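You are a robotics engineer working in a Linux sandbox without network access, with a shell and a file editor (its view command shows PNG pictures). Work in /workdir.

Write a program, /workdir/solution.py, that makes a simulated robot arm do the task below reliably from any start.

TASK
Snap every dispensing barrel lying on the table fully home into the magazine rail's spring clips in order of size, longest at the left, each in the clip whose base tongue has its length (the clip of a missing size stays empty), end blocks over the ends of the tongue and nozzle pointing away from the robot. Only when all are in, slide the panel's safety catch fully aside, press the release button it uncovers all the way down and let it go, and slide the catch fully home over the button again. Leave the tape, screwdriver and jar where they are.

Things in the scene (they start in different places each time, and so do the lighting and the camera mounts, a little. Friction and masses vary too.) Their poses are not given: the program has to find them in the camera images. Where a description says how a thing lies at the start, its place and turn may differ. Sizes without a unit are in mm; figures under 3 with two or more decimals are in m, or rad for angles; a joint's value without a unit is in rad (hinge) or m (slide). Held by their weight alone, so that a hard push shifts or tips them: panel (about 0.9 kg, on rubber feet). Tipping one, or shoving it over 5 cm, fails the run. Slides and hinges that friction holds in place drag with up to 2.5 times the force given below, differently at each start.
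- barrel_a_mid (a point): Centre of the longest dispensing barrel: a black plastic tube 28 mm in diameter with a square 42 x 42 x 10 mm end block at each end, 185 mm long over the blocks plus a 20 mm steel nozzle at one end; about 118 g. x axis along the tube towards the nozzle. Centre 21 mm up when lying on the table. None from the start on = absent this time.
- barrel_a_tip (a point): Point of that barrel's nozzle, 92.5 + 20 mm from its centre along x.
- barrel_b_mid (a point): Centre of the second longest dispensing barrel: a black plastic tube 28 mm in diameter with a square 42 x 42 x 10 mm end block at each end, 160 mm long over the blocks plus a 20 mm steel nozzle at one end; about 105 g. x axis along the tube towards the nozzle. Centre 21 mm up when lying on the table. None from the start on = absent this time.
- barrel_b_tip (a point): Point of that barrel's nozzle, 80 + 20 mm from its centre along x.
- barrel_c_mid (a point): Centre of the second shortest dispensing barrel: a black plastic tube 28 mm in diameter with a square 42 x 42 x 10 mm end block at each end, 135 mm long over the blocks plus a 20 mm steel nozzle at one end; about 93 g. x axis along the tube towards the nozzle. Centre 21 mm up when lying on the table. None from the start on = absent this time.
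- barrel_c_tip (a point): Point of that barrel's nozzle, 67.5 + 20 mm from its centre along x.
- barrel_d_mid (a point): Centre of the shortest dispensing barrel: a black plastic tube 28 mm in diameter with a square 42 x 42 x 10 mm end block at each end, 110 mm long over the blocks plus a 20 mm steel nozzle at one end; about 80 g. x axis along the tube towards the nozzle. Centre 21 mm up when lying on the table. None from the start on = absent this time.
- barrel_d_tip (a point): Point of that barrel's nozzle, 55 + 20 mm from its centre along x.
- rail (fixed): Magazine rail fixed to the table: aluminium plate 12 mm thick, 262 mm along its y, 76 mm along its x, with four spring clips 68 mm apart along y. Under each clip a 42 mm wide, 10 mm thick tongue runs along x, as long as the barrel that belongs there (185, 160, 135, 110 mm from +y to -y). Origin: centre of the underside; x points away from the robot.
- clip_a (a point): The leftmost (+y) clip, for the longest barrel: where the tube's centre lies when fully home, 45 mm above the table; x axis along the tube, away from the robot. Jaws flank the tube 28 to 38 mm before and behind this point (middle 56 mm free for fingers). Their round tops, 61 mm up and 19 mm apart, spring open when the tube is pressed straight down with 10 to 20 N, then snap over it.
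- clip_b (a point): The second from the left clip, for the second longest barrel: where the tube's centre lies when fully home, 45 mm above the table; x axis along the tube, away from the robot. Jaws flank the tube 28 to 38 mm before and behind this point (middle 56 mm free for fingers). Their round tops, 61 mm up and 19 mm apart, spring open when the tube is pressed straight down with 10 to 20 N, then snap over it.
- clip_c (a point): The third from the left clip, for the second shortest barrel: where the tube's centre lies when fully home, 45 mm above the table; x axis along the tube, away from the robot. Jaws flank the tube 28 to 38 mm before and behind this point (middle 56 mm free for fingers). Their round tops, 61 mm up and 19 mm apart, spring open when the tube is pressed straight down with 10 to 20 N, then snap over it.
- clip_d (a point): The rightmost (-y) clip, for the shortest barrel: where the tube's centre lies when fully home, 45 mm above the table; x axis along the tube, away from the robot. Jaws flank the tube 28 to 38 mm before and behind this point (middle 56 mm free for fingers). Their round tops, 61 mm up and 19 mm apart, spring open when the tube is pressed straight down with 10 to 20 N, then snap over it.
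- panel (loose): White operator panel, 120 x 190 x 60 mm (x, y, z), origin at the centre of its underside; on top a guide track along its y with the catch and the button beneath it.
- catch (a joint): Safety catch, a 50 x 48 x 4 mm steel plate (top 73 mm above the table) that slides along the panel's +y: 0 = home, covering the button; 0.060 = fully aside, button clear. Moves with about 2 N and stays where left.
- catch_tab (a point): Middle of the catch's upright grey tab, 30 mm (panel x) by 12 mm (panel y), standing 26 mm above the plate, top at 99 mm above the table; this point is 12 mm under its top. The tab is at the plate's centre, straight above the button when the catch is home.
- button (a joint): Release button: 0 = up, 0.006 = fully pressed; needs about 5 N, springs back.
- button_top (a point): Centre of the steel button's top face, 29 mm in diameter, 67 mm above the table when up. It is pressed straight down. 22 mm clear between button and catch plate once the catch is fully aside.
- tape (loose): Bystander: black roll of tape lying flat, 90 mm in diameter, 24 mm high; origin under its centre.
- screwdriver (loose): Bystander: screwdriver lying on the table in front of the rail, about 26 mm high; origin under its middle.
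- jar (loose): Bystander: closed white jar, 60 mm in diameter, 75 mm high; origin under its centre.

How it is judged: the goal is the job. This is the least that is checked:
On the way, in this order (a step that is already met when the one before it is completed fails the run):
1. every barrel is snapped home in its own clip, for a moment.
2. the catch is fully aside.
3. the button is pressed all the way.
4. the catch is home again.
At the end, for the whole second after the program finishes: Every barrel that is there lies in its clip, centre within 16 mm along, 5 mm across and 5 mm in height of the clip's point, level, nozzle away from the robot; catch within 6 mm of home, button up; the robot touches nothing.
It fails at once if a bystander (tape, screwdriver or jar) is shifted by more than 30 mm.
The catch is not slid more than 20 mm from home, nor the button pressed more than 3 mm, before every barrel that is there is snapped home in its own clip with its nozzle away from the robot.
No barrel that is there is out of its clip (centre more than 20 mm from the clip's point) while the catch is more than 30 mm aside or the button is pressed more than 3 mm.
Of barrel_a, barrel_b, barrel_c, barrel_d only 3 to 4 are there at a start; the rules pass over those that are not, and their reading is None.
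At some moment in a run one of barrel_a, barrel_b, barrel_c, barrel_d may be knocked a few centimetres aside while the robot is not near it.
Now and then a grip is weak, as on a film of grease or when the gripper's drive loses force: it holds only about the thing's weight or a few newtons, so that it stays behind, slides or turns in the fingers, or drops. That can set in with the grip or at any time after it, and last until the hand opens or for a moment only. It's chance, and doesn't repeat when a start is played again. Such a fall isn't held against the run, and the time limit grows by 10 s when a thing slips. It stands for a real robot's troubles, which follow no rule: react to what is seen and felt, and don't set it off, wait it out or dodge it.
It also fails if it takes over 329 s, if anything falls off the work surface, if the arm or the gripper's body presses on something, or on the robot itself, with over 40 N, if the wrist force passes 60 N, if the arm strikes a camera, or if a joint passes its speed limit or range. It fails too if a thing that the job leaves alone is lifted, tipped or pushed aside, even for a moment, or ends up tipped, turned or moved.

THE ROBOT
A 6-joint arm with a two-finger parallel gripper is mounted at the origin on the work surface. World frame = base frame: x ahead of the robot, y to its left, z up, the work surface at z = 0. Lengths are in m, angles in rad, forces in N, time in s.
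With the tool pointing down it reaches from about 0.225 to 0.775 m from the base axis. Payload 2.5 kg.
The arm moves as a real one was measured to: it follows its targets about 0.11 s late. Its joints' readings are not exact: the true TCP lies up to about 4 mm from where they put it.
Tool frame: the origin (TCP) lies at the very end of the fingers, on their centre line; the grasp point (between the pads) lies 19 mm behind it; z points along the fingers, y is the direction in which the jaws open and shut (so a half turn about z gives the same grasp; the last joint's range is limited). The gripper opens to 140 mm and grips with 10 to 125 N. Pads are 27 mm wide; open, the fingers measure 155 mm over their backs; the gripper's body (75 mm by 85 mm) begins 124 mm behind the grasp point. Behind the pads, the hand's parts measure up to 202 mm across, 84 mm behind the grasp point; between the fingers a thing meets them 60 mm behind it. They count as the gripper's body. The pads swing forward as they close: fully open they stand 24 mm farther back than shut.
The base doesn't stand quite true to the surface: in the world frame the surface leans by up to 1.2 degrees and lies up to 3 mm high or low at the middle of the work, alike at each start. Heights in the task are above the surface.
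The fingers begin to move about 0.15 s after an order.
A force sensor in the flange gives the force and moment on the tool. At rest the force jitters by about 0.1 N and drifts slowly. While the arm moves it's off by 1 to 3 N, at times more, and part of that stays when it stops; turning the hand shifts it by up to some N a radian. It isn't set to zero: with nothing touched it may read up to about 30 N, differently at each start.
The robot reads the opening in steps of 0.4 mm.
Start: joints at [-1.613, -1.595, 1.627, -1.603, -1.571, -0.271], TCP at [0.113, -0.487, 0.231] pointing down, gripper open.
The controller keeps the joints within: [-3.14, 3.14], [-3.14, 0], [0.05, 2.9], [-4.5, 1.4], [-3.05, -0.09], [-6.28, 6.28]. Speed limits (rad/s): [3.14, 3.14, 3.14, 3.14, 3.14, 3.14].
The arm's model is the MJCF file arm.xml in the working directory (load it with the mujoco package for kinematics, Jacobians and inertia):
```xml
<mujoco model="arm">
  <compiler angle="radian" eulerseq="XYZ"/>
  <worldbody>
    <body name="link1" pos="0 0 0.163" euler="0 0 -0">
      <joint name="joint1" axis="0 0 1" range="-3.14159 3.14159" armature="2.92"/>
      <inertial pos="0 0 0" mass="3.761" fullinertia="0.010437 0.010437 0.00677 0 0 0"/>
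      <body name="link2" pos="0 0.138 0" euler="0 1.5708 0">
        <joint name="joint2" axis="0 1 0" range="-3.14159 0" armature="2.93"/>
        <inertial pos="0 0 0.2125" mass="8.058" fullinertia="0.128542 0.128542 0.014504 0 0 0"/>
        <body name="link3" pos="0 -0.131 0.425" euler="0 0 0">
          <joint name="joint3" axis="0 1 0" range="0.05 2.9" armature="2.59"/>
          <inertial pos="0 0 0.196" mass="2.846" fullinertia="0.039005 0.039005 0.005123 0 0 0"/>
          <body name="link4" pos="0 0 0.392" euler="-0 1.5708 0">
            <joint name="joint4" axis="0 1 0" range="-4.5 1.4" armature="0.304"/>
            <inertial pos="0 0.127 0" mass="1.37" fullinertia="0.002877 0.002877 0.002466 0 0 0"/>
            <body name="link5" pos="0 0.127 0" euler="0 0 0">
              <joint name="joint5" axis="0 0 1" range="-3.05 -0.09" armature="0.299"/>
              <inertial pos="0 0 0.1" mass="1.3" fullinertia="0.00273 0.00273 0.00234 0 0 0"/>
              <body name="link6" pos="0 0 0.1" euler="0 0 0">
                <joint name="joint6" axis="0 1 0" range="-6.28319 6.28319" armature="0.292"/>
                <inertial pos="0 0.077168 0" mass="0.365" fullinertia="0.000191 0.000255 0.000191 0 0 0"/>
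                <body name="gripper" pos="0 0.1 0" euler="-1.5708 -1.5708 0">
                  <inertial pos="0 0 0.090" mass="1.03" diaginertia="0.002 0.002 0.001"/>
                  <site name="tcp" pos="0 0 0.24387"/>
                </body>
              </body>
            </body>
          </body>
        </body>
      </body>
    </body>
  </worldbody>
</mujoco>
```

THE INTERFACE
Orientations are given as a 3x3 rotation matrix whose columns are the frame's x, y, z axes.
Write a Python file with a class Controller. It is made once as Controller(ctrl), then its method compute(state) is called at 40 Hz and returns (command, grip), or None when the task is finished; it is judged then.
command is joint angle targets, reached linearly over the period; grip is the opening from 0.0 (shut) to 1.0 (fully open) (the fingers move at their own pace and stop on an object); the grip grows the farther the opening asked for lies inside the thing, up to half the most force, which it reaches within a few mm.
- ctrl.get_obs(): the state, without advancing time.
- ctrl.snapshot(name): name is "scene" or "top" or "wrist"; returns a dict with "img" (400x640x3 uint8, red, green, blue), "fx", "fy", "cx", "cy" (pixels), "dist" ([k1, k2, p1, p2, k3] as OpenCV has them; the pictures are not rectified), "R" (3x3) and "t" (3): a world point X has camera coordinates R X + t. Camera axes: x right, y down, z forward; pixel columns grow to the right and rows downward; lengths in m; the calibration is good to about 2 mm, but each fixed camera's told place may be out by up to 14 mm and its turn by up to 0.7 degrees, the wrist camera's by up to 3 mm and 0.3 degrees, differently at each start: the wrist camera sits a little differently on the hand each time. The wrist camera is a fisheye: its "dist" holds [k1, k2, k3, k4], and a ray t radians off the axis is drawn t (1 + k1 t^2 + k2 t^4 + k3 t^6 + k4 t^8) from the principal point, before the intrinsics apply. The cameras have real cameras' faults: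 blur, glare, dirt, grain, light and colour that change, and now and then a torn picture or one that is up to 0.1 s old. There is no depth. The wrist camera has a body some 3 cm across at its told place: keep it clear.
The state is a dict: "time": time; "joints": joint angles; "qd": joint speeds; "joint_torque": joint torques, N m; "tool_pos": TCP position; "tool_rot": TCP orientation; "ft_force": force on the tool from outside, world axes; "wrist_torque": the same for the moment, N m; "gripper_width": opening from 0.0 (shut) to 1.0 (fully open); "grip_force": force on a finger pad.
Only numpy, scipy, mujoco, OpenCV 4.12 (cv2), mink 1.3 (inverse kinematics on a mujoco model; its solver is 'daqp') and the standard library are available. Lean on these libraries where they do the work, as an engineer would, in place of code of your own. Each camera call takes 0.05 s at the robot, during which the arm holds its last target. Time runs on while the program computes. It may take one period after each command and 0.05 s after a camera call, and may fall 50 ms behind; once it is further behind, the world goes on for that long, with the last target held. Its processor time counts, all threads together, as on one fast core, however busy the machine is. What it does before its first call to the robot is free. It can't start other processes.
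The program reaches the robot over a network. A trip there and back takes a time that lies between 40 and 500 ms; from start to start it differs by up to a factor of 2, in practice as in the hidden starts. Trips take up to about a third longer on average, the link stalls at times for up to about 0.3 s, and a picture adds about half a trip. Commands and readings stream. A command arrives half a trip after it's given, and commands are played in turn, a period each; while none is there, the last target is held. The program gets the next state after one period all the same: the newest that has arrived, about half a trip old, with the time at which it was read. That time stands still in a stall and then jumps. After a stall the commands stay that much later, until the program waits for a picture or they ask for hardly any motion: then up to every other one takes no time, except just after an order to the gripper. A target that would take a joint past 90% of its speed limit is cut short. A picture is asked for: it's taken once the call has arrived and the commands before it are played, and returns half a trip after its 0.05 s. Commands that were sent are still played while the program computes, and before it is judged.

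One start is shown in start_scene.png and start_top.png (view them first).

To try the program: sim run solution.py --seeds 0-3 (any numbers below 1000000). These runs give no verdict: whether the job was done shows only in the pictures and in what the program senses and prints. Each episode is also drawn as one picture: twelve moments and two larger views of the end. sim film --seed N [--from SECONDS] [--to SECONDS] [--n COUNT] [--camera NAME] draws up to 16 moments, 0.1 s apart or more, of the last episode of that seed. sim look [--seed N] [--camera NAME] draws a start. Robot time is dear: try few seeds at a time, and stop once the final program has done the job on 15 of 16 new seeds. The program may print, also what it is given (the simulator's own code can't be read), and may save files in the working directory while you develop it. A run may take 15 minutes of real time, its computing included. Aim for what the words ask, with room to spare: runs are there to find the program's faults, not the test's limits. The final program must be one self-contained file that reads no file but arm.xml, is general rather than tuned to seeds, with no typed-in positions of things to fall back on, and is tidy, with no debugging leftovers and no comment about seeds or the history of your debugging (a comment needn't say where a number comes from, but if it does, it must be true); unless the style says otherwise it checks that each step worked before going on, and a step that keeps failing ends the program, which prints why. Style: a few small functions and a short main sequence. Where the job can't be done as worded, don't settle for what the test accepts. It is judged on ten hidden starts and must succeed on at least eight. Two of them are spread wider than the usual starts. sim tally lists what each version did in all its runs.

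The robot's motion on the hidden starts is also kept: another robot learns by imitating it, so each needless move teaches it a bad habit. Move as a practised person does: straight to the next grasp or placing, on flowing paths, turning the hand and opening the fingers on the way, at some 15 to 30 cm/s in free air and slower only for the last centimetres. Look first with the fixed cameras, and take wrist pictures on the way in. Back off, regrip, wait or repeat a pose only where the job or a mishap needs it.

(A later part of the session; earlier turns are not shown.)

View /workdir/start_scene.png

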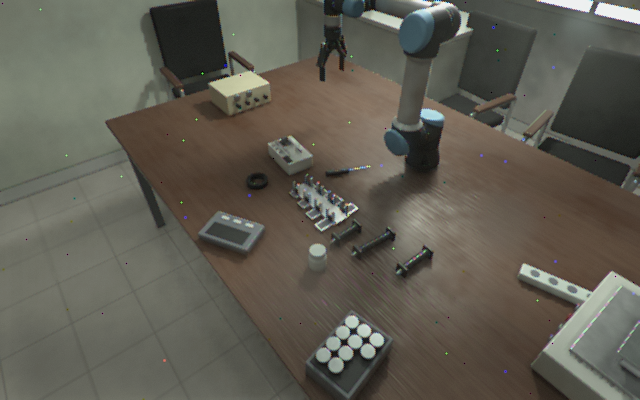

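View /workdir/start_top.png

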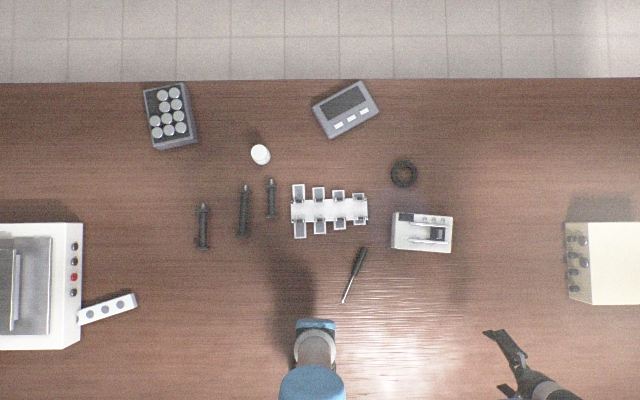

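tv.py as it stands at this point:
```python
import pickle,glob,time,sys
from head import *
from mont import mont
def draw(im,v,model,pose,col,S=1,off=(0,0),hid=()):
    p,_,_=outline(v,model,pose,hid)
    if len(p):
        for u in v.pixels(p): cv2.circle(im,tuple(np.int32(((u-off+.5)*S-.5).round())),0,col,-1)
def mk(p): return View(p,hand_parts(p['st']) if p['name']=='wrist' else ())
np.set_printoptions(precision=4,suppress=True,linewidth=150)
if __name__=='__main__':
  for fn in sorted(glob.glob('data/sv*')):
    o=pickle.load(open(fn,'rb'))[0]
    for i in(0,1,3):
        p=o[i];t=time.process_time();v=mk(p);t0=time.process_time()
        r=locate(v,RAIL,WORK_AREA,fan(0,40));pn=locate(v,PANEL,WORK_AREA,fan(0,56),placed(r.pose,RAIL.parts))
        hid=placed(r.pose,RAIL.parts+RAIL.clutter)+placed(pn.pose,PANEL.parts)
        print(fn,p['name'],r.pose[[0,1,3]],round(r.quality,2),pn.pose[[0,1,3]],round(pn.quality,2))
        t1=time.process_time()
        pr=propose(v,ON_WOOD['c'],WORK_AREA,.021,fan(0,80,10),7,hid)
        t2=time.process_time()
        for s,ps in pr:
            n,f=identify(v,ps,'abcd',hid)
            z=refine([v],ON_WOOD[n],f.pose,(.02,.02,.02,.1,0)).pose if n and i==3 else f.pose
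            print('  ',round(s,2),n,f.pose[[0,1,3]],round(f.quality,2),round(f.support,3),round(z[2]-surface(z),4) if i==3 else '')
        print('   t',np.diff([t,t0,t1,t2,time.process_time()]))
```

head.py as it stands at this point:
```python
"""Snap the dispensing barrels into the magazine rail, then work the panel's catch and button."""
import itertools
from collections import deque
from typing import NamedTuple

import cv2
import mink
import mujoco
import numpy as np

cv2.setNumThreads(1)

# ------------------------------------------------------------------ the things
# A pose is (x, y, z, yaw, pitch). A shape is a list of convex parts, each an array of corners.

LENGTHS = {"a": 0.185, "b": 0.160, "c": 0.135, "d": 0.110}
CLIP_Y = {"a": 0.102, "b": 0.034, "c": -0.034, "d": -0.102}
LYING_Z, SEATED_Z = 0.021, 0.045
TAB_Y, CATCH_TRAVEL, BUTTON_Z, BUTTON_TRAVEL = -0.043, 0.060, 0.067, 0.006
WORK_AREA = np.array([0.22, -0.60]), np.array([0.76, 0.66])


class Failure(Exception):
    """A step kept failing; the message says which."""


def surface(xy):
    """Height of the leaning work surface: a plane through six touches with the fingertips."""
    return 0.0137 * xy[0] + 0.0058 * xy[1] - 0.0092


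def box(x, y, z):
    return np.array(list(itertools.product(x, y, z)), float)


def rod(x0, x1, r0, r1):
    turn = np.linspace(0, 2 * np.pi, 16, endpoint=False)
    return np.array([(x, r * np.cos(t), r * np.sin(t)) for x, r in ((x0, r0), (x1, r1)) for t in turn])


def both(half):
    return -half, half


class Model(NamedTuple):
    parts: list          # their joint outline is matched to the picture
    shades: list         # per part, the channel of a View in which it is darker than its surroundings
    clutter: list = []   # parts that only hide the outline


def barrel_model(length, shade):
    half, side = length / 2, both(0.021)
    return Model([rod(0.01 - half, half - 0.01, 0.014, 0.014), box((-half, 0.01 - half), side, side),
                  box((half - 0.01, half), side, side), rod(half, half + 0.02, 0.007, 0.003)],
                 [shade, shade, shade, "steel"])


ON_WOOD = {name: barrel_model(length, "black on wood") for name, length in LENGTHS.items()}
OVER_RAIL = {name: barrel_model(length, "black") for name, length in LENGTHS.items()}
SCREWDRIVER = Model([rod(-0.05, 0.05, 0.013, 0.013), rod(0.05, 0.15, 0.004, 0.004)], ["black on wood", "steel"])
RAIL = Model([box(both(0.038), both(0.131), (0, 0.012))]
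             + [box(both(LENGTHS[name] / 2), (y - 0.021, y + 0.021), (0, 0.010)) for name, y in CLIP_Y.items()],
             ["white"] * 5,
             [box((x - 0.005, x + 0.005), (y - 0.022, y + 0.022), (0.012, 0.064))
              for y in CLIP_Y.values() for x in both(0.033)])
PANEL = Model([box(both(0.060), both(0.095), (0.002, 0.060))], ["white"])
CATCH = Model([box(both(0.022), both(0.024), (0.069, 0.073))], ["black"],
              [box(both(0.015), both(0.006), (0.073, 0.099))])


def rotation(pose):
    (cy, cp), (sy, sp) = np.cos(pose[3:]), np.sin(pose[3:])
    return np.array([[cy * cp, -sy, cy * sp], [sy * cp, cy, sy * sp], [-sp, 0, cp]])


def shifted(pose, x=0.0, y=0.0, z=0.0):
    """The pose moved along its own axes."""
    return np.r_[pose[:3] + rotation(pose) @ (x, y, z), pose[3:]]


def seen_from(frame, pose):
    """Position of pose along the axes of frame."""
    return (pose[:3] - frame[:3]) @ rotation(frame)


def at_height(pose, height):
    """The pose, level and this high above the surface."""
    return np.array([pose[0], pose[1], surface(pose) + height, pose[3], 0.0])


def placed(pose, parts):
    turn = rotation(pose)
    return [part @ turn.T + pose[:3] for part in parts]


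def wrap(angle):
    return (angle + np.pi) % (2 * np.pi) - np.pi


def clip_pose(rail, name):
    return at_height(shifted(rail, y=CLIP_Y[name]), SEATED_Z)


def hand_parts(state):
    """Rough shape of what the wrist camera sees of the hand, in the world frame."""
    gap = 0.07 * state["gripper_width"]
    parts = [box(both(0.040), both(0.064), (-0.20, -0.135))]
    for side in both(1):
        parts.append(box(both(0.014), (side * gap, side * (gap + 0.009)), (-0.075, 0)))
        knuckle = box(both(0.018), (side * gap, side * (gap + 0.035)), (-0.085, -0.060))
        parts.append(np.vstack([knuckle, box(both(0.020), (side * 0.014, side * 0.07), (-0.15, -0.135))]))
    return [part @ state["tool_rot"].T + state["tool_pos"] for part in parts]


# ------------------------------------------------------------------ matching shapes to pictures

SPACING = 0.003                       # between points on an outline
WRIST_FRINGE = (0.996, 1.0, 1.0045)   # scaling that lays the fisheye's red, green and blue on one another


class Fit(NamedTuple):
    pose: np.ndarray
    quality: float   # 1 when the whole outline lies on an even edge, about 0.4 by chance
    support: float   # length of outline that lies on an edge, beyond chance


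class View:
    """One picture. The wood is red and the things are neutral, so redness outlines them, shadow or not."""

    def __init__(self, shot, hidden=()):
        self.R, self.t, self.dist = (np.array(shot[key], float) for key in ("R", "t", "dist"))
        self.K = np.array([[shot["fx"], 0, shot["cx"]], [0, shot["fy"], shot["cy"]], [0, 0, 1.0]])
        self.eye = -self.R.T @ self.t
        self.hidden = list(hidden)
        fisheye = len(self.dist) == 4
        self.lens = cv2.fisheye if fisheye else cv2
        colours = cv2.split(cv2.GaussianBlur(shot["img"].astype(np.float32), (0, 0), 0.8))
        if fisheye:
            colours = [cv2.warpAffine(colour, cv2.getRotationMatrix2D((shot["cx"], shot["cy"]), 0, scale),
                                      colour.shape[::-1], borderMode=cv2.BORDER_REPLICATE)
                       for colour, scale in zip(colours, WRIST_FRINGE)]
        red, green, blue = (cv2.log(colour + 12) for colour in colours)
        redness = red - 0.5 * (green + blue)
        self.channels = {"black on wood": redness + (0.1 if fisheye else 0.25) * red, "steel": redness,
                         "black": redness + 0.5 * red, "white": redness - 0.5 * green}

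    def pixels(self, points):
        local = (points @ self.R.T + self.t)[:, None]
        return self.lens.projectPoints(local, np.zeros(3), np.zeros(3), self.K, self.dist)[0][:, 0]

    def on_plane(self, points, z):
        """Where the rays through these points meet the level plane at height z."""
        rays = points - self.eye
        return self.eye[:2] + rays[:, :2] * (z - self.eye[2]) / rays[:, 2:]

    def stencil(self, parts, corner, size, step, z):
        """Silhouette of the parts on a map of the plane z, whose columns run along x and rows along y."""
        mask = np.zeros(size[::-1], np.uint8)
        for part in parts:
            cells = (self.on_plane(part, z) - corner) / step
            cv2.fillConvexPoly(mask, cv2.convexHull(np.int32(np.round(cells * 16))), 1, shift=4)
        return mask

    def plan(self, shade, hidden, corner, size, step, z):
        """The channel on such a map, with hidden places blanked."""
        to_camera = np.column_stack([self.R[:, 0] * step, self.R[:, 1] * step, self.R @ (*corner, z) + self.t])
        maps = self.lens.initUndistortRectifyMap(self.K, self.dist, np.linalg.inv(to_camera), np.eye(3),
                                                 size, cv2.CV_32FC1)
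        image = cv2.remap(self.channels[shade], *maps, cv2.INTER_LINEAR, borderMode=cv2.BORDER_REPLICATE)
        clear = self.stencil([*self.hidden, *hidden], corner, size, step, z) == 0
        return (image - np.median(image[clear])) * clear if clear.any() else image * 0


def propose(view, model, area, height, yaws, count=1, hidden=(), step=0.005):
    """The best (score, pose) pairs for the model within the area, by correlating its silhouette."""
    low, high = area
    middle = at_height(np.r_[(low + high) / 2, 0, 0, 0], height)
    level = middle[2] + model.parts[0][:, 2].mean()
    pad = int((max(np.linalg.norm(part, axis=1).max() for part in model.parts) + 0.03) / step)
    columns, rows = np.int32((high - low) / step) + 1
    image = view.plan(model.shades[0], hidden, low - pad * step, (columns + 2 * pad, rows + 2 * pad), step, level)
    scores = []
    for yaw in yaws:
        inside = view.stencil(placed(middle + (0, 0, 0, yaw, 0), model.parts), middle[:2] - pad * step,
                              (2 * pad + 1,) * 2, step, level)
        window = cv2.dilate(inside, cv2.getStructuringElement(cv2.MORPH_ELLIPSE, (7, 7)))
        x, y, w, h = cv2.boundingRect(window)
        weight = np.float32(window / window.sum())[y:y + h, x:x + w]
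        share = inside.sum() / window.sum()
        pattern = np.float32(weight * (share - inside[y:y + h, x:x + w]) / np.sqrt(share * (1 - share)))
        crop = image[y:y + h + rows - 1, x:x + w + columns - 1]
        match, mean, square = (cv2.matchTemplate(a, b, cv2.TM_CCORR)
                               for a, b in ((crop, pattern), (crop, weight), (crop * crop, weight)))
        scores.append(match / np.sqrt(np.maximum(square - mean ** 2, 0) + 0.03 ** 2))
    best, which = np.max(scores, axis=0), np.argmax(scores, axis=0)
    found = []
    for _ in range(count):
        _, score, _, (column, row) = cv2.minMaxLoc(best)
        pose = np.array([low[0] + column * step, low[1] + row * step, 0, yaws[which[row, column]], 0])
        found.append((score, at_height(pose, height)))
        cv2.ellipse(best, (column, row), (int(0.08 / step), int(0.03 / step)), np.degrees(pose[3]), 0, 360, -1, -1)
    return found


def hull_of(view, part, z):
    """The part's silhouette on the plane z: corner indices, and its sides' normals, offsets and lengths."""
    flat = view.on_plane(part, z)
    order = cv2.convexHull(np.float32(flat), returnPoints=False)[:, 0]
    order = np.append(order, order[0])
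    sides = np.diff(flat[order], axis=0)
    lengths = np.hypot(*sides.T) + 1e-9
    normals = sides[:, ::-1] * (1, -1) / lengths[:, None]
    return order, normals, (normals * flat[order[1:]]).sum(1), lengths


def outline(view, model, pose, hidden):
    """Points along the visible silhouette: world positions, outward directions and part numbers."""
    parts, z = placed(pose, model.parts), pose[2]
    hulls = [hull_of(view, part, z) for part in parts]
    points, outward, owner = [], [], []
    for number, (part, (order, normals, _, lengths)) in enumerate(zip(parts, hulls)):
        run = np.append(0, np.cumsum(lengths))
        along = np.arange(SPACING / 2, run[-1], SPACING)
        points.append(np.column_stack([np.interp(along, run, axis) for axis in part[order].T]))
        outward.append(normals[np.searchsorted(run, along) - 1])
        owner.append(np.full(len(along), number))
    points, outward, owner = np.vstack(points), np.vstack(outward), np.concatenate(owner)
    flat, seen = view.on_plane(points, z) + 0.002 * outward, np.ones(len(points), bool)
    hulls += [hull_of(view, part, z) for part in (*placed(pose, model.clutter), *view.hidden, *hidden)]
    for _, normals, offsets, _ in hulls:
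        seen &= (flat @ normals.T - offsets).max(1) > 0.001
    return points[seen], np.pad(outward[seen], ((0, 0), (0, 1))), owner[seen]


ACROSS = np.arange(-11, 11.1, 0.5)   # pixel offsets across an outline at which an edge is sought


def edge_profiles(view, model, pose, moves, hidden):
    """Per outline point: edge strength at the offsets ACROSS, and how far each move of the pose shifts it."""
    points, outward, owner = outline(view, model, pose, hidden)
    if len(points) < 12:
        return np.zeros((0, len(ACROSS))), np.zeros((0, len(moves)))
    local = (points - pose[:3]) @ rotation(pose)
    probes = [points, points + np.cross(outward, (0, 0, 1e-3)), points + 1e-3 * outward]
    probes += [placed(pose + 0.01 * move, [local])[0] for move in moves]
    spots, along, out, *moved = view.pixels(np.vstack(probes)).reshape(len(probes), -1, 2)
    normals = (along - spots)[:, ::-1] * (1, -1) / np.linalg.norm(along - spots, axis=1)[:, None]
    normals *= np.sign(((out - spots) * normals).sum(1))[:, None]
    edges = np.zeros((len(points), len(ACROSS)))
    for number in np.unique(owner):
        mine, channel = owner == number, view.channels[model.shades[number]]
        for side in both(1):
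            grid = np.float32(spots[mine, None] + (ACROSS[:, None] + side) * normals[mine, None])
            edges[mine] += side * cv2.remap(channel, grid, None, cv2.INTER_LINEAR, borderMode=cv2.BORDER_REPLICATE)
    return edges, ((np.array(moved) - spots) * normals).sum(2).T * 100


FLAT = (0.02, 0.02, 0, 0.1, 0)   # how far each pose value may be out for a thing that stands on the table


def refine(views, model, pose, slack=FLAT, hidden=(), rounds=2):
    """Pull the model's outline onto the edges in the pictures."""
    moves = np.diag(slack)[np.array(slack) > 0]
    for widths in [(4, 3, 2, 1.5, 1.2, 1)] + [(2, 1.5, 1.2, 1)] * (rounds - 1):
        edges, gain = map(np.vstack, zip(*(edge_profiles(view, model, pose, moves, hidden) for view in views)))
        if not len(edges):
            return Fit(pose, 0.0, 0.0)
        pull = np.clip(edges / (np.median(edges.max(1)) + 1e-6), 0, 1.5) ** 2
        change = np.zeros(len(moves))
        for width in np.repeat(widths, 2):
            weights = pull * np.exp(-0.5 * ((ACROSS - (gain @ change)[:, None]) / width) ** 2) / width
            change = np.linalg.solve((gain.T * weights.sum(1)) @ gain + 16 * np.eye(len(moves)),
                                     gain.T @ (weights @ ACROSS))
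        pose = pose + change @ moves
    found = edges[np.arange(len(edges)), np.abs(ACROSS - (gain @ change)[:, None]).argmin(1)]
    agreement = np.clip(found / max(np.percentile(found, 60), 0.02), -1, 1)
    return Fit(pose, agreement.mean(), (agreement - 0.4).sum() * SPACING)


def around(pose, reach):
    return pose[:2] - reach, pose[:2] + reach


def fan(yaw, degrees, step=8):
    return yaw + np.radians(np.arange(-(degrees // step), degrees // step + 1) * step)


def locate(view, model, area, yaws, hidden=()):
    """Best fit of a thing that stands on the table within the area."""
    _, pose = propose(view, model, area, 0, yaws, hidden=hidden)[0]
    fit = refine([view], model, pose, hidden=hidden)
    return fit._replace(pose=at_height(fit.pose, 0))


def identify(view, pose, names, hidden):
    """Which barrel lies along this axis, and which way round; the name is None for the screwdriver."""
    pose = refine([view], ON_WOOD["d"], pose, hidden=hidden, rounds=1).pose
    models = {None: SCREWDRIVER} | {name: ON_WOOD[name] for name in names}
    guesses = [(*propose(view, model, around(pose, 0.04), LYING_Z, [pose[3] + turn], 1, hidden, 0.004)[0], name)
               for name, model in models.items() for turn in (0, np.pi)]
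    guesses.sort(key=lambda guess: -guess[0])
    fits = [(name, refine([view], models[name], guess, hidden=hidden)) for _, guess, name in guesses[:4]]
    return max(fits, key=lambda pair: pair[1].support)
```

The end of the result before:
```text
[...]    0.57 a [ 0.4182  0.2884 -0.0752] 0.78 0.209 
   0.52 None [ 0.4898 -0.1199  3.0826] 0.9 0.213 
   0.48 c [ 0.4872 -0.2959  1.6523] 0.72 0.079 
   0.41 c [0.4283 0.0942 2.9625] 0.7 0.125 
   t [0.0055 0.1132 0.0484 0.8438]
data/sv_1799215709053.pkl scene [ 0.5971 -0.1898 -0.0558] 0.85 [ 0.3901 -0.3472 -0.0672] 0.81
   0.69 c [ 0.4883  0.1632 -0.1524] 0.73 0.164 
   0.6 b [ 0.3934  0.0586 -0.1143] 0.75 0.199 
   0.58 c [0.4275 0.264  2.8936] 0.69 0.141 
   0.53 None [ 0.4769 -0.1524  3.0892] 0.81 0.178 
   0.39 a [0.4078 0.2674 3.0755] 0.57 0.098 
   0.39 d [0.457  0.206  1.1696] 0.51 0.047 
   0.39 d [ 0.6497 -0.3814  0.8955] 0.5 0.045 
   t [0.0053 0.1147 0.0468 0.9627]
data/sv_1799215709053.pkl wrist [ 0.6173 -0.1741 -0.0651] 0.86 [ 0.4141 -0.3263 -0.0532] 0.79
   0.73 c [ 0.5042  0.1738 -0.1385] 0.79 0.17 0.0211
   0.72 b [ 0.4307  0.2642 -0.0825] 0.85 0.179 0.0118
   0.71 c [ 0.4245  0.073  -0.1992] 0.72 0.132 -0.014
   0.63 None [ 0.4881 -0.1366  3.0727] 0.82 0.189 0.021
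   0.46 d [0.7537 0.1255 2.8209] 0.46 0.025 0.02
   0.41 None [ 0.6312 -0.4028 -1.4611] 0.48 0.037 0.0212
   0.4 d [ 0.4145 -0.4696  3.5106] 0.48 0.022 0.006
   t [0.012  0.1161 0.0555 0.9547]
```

```bash
cd /workdir; python - <<'E'
s=open('head.py').read()
s=s.replace("0.0137 * xy[0] + 0.0058 * xy[1] - 0.0092","0.0145 * xy[0] + 0.0059 * xy[1] - 0.0095")
a=s.index("ACROSS = np");b=s.index("FLAT = (")
s=s[:a]+'''def project_outline(view, model, pose, moves, hidden):
    """The outline in the picture: pixels, outward normals, part numbers and the pixels' shift per move."""
    points, outward, owner = outline(view, model, pose, hidden)
    local = (points - pose[:3]) @ rotation(pose)
    probes = [points, points + outward[:, [1, 0, 2]] * (1e-3, -1e-3, 0), points + 1e-3 * outward]
    probes += [placed(pose + 0.01 * move, [local])[0] for move in moves]
    spots, along, out, *moved = view.pixels(np.vstack(probes)).reshape(len(probes), len(points), 2)
    normals = (along - spots)[:, ::-1] * (1, -1) / np.linalg.norm(along - spots, axis=1)[:, None]
    normals *= np.sign(((out - spots) * normals).sum(1))[:, None]
    return spots, normals, owner, (np.array(moved) - spots) * 100


def edge_strength(view, model, grid, normals, owner):
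    """Rise of the picture along each outline point's normal, at that point's row of pixels in grid."""
    edges = np.zeros(grid.shape[:2])
    for number in np.unique(owner):
        mine, channel = owner == number, view.channels[model.shades[number]]
        for side in both(1):
            edges[mine] += side * cv2.remap(channel, np.float32(grid[mine] + side * normals[mine, None]), None,
                                            cv2.INTER_LINEAR, borderMode=cv2.BORDER_REPLICATE)
    return edges


def agreement(edges):
    """Edge strengths relative to the outline's typical one, from -1 to 1."""
    return np.clip(edges / max(np.percentile(edges, 60), 0.02), -1, 1)


ACROSS = np.arange(-11, 11.1, 0.5)   # pixel offsets across an outline at which an edge is sought
CHANCE = 0.4                         # agreement that an outline finds by chance


def edge_profiles(view, model, pose, moves, hidden):
    """Per outline point: edge strength at the offsets ACROSS, and the offset that each move causes."""
    spots, normals, owner, shifts = project_outline(view, model, pose, moves, hidden)
    grid = spots[:, None] + ACROSS[:, None] * normals[:, None]
    return edge_strength(view, model, grid, normals, owner), (shifts * normals).sum(2).T


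'''+s[b:]
s=s.replace("if not len(edges):","if len(edges) < 12:")
a=s.index("    found = edges[np.arange");b=s.index("def around")
s=s[:a]+'''    found = agreement(edges[np.arange(len(edges)), np.abs(ACROSS - (gain @ change)[:, None]).argmin(1)])
    return Fit(pose, found.mean(), (found - CHANCE).sum() * SPACING)


def slide_along(view, model, pose, hidden):
    """The best fit of the model when it may only slide along its own axis."""
    spots, normals, owner, (shift,) = project_outline(view, model, pose, [shifted(pose, x=0.01) - pose], hidden)
    if len(spots) < 12:
        return Fit(pose, 0.0, 0.0)
    steps = np.arange(-5, 5.1, 0.2)
    found = agreement(edge_strength(view, model, spots[:, None] + steps[:, None] * shift[:, None], normals, owner))
    best = found.sum(0).argmax()
    return Fit(shifted(pose, x=0.01 * steps[best]), found[:, best].mean(), (found[:, best] - CHANCE).sum() * SPACING)


'''+s[b:]
s=s.replace('''    def pixels(self, points):
''','''    def pixels(self, points):
        if not len(points):
            return np.zeros((0, 2))
''')
a=s.index("def identify")
s=s[:a]+'''def identify(view, pose, names, hidden):
    """Which barrel lies along this axis, and which way round; the name is None for the screwdriver."""
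    pose = refine([view], TUBE, pose, hidden=hidden, rounds=1).pose
    models = {None: SCREWDRIVER} | {name: ON_WOOD[name] for name in names}
    guesses = [(name, slide_along(view, model, pose + (0, 0, 0, turn, 0), hidden))
               for name, model in models.items() for turn in (0, np.pi)]
    guesses.sort(key=lambda pair: -pair[1].support)
    fits = [(name, refine([view], models[name], guess.pose, hidden=hidden)) for name, guess in guesses[:4]]
    return max(fits, key=lambda pair: pair[1].support)
'''
s=s.replace("SCREWDRIVER = ",'TUBE = Model([rod(-0.05, 0.05, 0.014, 0.014)], ["black on wood"])\nSCREWDRIVER = ')
open('head.py','w').write(s)
E
sed -i 's/print(.  .,round(s,2),n,/if s>.5: print("  ",round(s,2),n,/' tv.py; OMP_NUM_THREADS=1 python tv.py | cut -c1-100
```

```text
data/sv_1799215683699.pkl top [ 0.6174  0.0275 -0.1028] 0.91 [ 0.4496 -0.2782 -0.1011] 0.92
   0.74 b [0.4072 0.4082 0.2092] 0.79 0.195 
   0.68 a [0.4364 0.2658 0.4495] 0.79 0.21 
   0.65 None [ 0.4964 -0.0015  3.1477] 0.92 0.216 
   0.62 d [0.4283 0.5055 0.7457] 0.82 0.168 
   0.53 c [ 0.7048  0.2325 -0.4208] 0.55 0.067 
   t [0.0512 0.09   0.0375 0.6009]
data/sv_1799215683699.pkl scene [ 0.6194  0.0185 -0.1033] 0.86 [ 0.4548 -0.2864 -0.0957] 0.8
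   0.68 b [0.4136 0.401  3.3484] 0.83 0.217 
   0.64 a [0.4462 0.2625 0.4294] 0.76 0.202 
   0.55 c [ 0.7301  0.2514 -0.9123] 0.5 0.049 
   0.55 d [0.4351 0.4975 3.815 ] 0.73 0.132 
   t [0.0224 0.1095 0.0523 0.5893]
data/sv_1799215683699.pkl wrist [ 0.6169  0.0177 -0.0933] 0.9 [ 0.4517 -0.2907 -0.0895] 0.78
   0.65 a [0.4316 0.2594 0.4302] 0.87 0.207 0.0354
   0.64 a [0.3859 0.3975 0.2175] 0.77 0.128 0.004
   0.61 d [0.4198 0.4987 0.7481] 0.65 0.105 0.0091
   0.58 None [ 0.4946 -0.0053  0.0056] 0.86 0.105 0.0206
   t [0.0126 0.1183 0.0506 0.7597]
data/sv_1799215683784.pkl top [ 0.6096 -0.0262 -0.1394] 0.84 [ 0.4925 -0.3095 -0.3327] 0.82
   0.65 a [0.4934 0.2153 0.3796] 0.64 0.128 
   0.59 a [0.4408 0.2847 3.6068] 0.69 0.158 
   0.56 b [0.4293 0.1278 3.2832] 0.62 0.102 
   0.52 None [ 0.4838 -0.0052  2.9482] 0.82 0.184 
   t [0.0096 0.1055 0.0487 0.6013]
data/sv_1799215683784.pkl scene [ 0.6164 -0.0436 -0.1329] 0.85 [ 0.4975 -0.3249 -0.33  ] 0.81
   0.68 b [0.4275 0.277  0.4309] 0.72 0.165 
   0.66 c [0.4131 0.1157 3.435 ] 0.87 0.227 
   0.66 d [ 0.4964  0.4239 -0.0197] 0.79 0.163 
   0.62 a [0.495  0.2093 3.4233] 0.8 0.231 
   0.55 None [ 0.4989 -0.0125  2.9515] 0.78 0.17 
   0.52 d [0.3882 0.1442 1.0054] 0.51 0.047 
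   0.51 a [0.496  0.2102 3.4235] 0.8 0.231 
   t [0.0058 0.1151 0.0524 0.6112]
data/sv_1799215683784.pkl wrist [ 0.6218 -0.0294 -0.1388] 0.87 [ 0.5034 -0.3133 -0.3654] 0.82
   0.7 d [ 0.5005  0.4336 -0.0223] 0.8 0.167 0.0181
   0.69 b [0.4086 0.1262 0.2567] 0.82 0.154 0.0235
   0.67 b [0.4368 0.2933 0.4438] 0.81 0.177 0.0213
   0.64 a [0.4978 0.2208 0.299 ] 0.81 0.216 0.0219
   0.61 d [ 0.5004 -0.0025 -0.1832] 0.61 0.07 -0.0331
   t [0.0159 0.1162 0.0536 0.7768]
data/sv_1799215683936.pkl top [ 0.6141 -0.1516 -0.0733] 0.92 [ 0.3537 -0.2547 -0.262 ] 0.86
   0.83 c [0.5153 0.4143 0.0662] 0.76 0.164 
   0.76 b [0.5636 0.061  0.0378] 0.8 0.184 
   0.74 d [0.467  0.2299 0.0716] 0.78 0.142 
   0.72 a [0.5592 0.1443 0.0614] 0.84 0.225 
   0.59 None [ 0.4544 -0.128   2.5959] 0.88 0.218 
   0.54 a [0.5593 0.1444 0.0618] 0.83 0.225 
   t [0.0069 0.1119 0.0507 0.5759]
data/sv_1799215683936.pkl scene [ 0.5909 -0.1618 -0.0834] 0.88 [ 0.3358 -0.26   -0.2765] 0.85
   0.74 c [0.4965 0.4076 3.1767] 0.73 0.154 
   0.67 b [0.5446 0.0551 0.0217] 0.81 0.227 
   0.66 a [0.5383 0.1389 0.0548] 0.83 0.253 
   0.64 d [0.4521 0.2246 3.3331] 0.75 0.149 
   0.55 None [ 0.4438 -0.1277  2.5931] 0.74 0.158 
   t [0.0051 0.0989 0.0439 0.5992]
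data/sv_1799215683936.pkl wrist [ 0.6021 -0.1688 -0.0767] 0.85 [ 0.3433 -0.2718 -0.2679] 0.76
   0.78 c [0.4988 0.4019 0.049 ] 0.8 0.179 0.0166
   0.7 b [0.549  0.0502 0.0367] 0.81 0.215 0.0207
   0.68 a [0.5431 0.1338 0.0581] 0.83 0.238 0.0191
   0.66 d [0.452  0.2175 0.0687] 0.83 0.159 0.0224
   0.66 None [ 0.4408 -0.1349  2.6002] 0.84 0.162 0.0208
   t [0.0162 0.1062 0.0475 0.7371]
data/sv_1799215698036.pkl top [ 0.5865 -0.0902 -0.0949] 0.86 [ 0.4213 -0.3783 -0.1184] 0.66
   0.77 c [ 0.3801  0.2221 -0.0863] 0.84 0.191 
   0.75 b [ 0.6003  0.0906 -0.0464] 0.87 0.221 
   0.73 a [0.4006 0.3369 0.0458] 0.86 0.256 
   0.72 d [0.5735 0.1884 0.2924] 0.86 0.174 
   0.6 d [ 0.4981 -0.3872  4.4399] 0.68 0.056 
   0.58 b [ 0.4501 -0.28    2.8593] 0.51 0.037 
   0.54 a [ 0.3868 -0.0183  2.94  ] 0.75 0.181 
   t [0.0055 0.0976 0.0407 0.5787]
data/sv_1799215698036.pkl scene [ 0.5702 -0.0811 -0.0852] 0.73 [ 0.3698 -0.4226 -0.0896] 0.44
   0.7 c [ 0.3678  0.231  -0.0512] 0.78 0.188 
   0.59 c [0.5861 0.1113 0.0304] 0.59 0.092 
   0.59 a [0.3912 0.3485 3.2488] 0.7 0.169 
   0.55 c [0.5714 0.2131 3.5696] 0.59 0.088 
   t [0.0077 0.1133 0.0588 0.6381]
data/sv_1799215698036.pkl wrist [ 0.5883 -0.0882 -0.0824] 0.86 [ 0.4275 -0.3761 -0.1048] 0.77
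   0.71 a [0.4003 0.3385 0.0569] 0.83 0.149 0.0291
   0.68 b [ 0.5989  0.0949 -0.0496] 0.83 0.222 0.0155
   0.64 d [0.5701 0.1919 0.2983] 0.83 0.166 0.0186
   0.58 None [ 0.4264 -0.0167  2.975 ] 0.78 0.108 0.0211
   0.52 c [ 0.3796  0.2242 -0.0901] 0.88 0.126 0.0247
   t [0.0131 0.1176 0.0506 0.7496]
data/sv_1799215699072.pkl top [ 0.5595 -0.1681  0.0085] 0.87 [ 0.427  -0.4189  0.1515] 0.91
   0.83 c [ 0.4583  0.4524 -0.2039] 0.75 0.159 
   0.75 d [ 0.4419  0.3179 -0.1228] 0.74 0.131 
   0.73 a [ 0.4426  0.1219 -0.2478] 0.8 0.208 
   0.71 b [0.6182 0.0435 0.2694] 0.83 0.2 
   0.67 a [ 0.4427  0.1218 -0.2479] 0.81 0.208 
   0.65 None [ 0.4295 -0.1518  3.1465] 0.71 0.134 
   0.53 b [ 0.492  -0.4393 -1.248 ] 0.39 -0.001 
   t [0.0073 0.1351 0.0531 0.6006]
data/sv_1799215699072.pkl scene [ 0.5528 -0.1668 -0.0098] 0.87 [ 0.4207 -0.4097  0.1268] 0.83
   0.65 c [0.4793 0.4664 3.1197] 0.6 0.093 
   0.64 a [ 0.4489  0.1274 -0.2809] 0.68 0.172 
   0.63 b [0.6161 0.0472 0.2013] 0.74 0.184 
   0.57 d [0.4464 0.3234 3.1429] 0.74 0.144 
   t [0.0076 0.1069 0.0525 0.594 ]
data/sv_1799215699072.pkl wrist [ 0.5596 -0.16    0.001 ] 0.86 [ 0.4276 -0.4058  0.1462] 0.8
   0.79 c [ 0.4587  0.463  -0.1823] 0.79 0.188 0.0199
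   0.68 d [ 0.442   0.3284 -0.1123] 0.82 0.159 0.0217
   0.65 a [ 0.4424  0.1327 -0.2531] 0.84 0.197 0.0099
   0.63 b [0.6151 0.0556 0.2461] 0.75 0.186 0.0243
   0.63 None [ 0.4298 -0.1344  3.1495] 0.86 0.154 0.0206
   t [0.0134 0.1289 0.0577 0.8133]
data/sv_1799215699334.pkl top [ 0.6395 -0.0537 -0.0096] 0.91 [ 0.6021 -0.3475 -0.2327] 0.87
   0.77 a [0.4904 0.1218 0.2129] 0.84 0.227 
   0.75 d [0.5812 0.3328 0.0185] 0.78 0.147 
   0.74 b [ 0.3913  0.2581 -0.3055] 0.83 0.204 
   0.63 None [ 0.485  -0.095   2.8457] 0.87 0.21 
   0.51 b [ 0.6655 -0.3398  1.6322] 0.68 0.065 
   t [0.0071 0.1265 0.0497 0.6045]
data/sv_1799215699334.pkl scene [ 0.6183 -0.0734 -0.0019] 0.86 [ 0.5841 -0.3661 -0.2129] 0.86
   0.69 b [0.3749 0.2456 2.9296] 0.72 0.176 
   0.63 a [0.4666 0.1036 0.195 ] 0.81 0.236 
   0.61 d [0.5543 0.3162 0.0686] 0.77 0.154 
   0.59 None [ 0.4555 -0.0992 -0.3639] 0.64 0.086 
   t [0.0082 0.1191 0.0443 0.6329]
data/sv_1799215699334.pkl wrist [ 0.6238 -0.0628 -0.0148] 0.79 [ 0.5878 -0.3584 -0.2609] 0.75
   0.68 a [0.4718 0.1162 0.193 ] 0.74 0.189 0.0218
   0.66 d [0.5598 0.3257 0.0022] 0.87 0.173 0.0207
   0.62 None [ 0.4657 -0.0979  2.8386] 0.85 0.175 0.0206
   0.59 a [0.403  0.2426 2.8482] 0.56 0.054 -0.0043
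   0.52 b [ 0.732   0.1722 -0.2033] 0.46 0.028 0.0569
   t [0.0132 0.1305 0.0593 0.7523]
data/sv_1799215699977.pkl top [ 0.6259 -0.0306 -0.128 ] 0.92 [ 0.5795 -0.3284 -0.1411] 0.86
   0.84 c [0.5399 0.2051 0.0379] 0.79 0.169 
   0.78 d [0.4272 0.421  0.5024] 0.78 0.151 
   0.77 b [ 0.475   0.2801 -0.0096] 0.81 0.2 
   0.74 a [0.4298 0.1373 0.0261] 0.84 0.227 
   0.62 None [ 0.4563 -0.0963  2.8847] 0.86 0.208 
   0.54 c [ 0.6386 -0.3022  4.6196] 0.65 0.054 
   t [0.0068 0.1254 0.0545 0.612 ]
data/sv_1799215699977.pkl scene [ 0.615  -0.0159 -0.1251] 0.82 [ 0.572  -0.3081 -0.1345] 0.81
   0.66 c [0.5298 0.2193 0.043 ] 0.74 0.162 
   0.57 c [ 0.4292 -0.0606  2.7427] 0.49 0.05 
   0.54 c [ 0.4664  0.2946 -0.148 ] 0.59 0.09 
   0.53 d [0.4147 0.4366 0.4801] 0.53 0.051 
   0.5 a [0.4235 0.1542 3.1961] 0.67 0.158 
   t [0.0065 0.1101 0.0501 0.6969]
data/sv_1799215699977.pkl wrist [ 0.624  -0.0247 -0.1126] 0.83 [ 0.5809 -0.3255 -0.154 ] 0.78
   0.74 c [0.5326 0.212  0.0511] 0.84 0.184 0.017
   0.67 a [0.4237 0.1421 0.041 ] 0.77 0.15 -0.0307
   0.65 None [ 0.451  -0.0871  2.8908] 0.8 0.144 0.0207
   0.65 d [0.4161 0.4288 0.4915] 0.78 0.148 0.0144
   0.64 b [ 0.4686  0.2876 -0.0004] 0.84 0.197 0.0169
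   t [0.0136 0.131  0.0588 0.7414]
data/sv_1799215709053.pkl top [ 0.6187 -0.1473 -0.0536] 0.9 [ 0.4146 -0.3019 -0.0497] 0.76
   0.82 c [ 0.5071  0.1973 -0.1472] 0.78 0.162 
   0.73 a [ 0.4182  0.2883 -0.0753] 0.79 0.21 
   0.71 b [ 0.4133  0.0977 -0.1901] 0.81 0.195 
   0.57 a [ 0.4181  0.2885 -0.0753] 0.79 0.21 
   0.52 None [ 0.4898 -0.1199  3.0826] 0.9 0.213 
   t [0.0061 0.102  0.0476 0.5941]
data/sv_1799215709053.pkl scene [ 0.5972 -0.1896 -0.0558] 0.85 [ 0.39   -0.3472 -0.0672] 0.81
   0.69 c [ 0.4884  0.1631 -0.1525] 0.73 0.165 
   0.6 b [ 0.3933  0.0585 -0.1143] 0.76 0.203 
   0.58 c [0.4275 0.2644 2.921 ] 0.68 0.136 
   0.53 None [ 0.4766 -0.1527  3.09  ] 0.81 0.179 
   t [0.0064 0.1249 0.0509 0.5936]
data/sv_1799215709053.pkl wrist [ 0.6172 -0.174  -0.0651] 0.86 [ 0.4141 -0.3263 -0.0532] 0.79
   0.73 c [ 0.5042  0.1738 -0.1385] 0.79 0.17 0.021
   0.72 a [ 0.4183  0.2652 -0.0827] 0.9 0.193 0.0109
   0.71 b [ 0.4122  0.0754 -0.1954] 0.82 0.158 -0.0172
   0.63 d [ 0.4951 -0.1378  3.0702] 0.61 0.085 -0.0146
   t [0.0155 0.1055 0.0529 0.6788]
```

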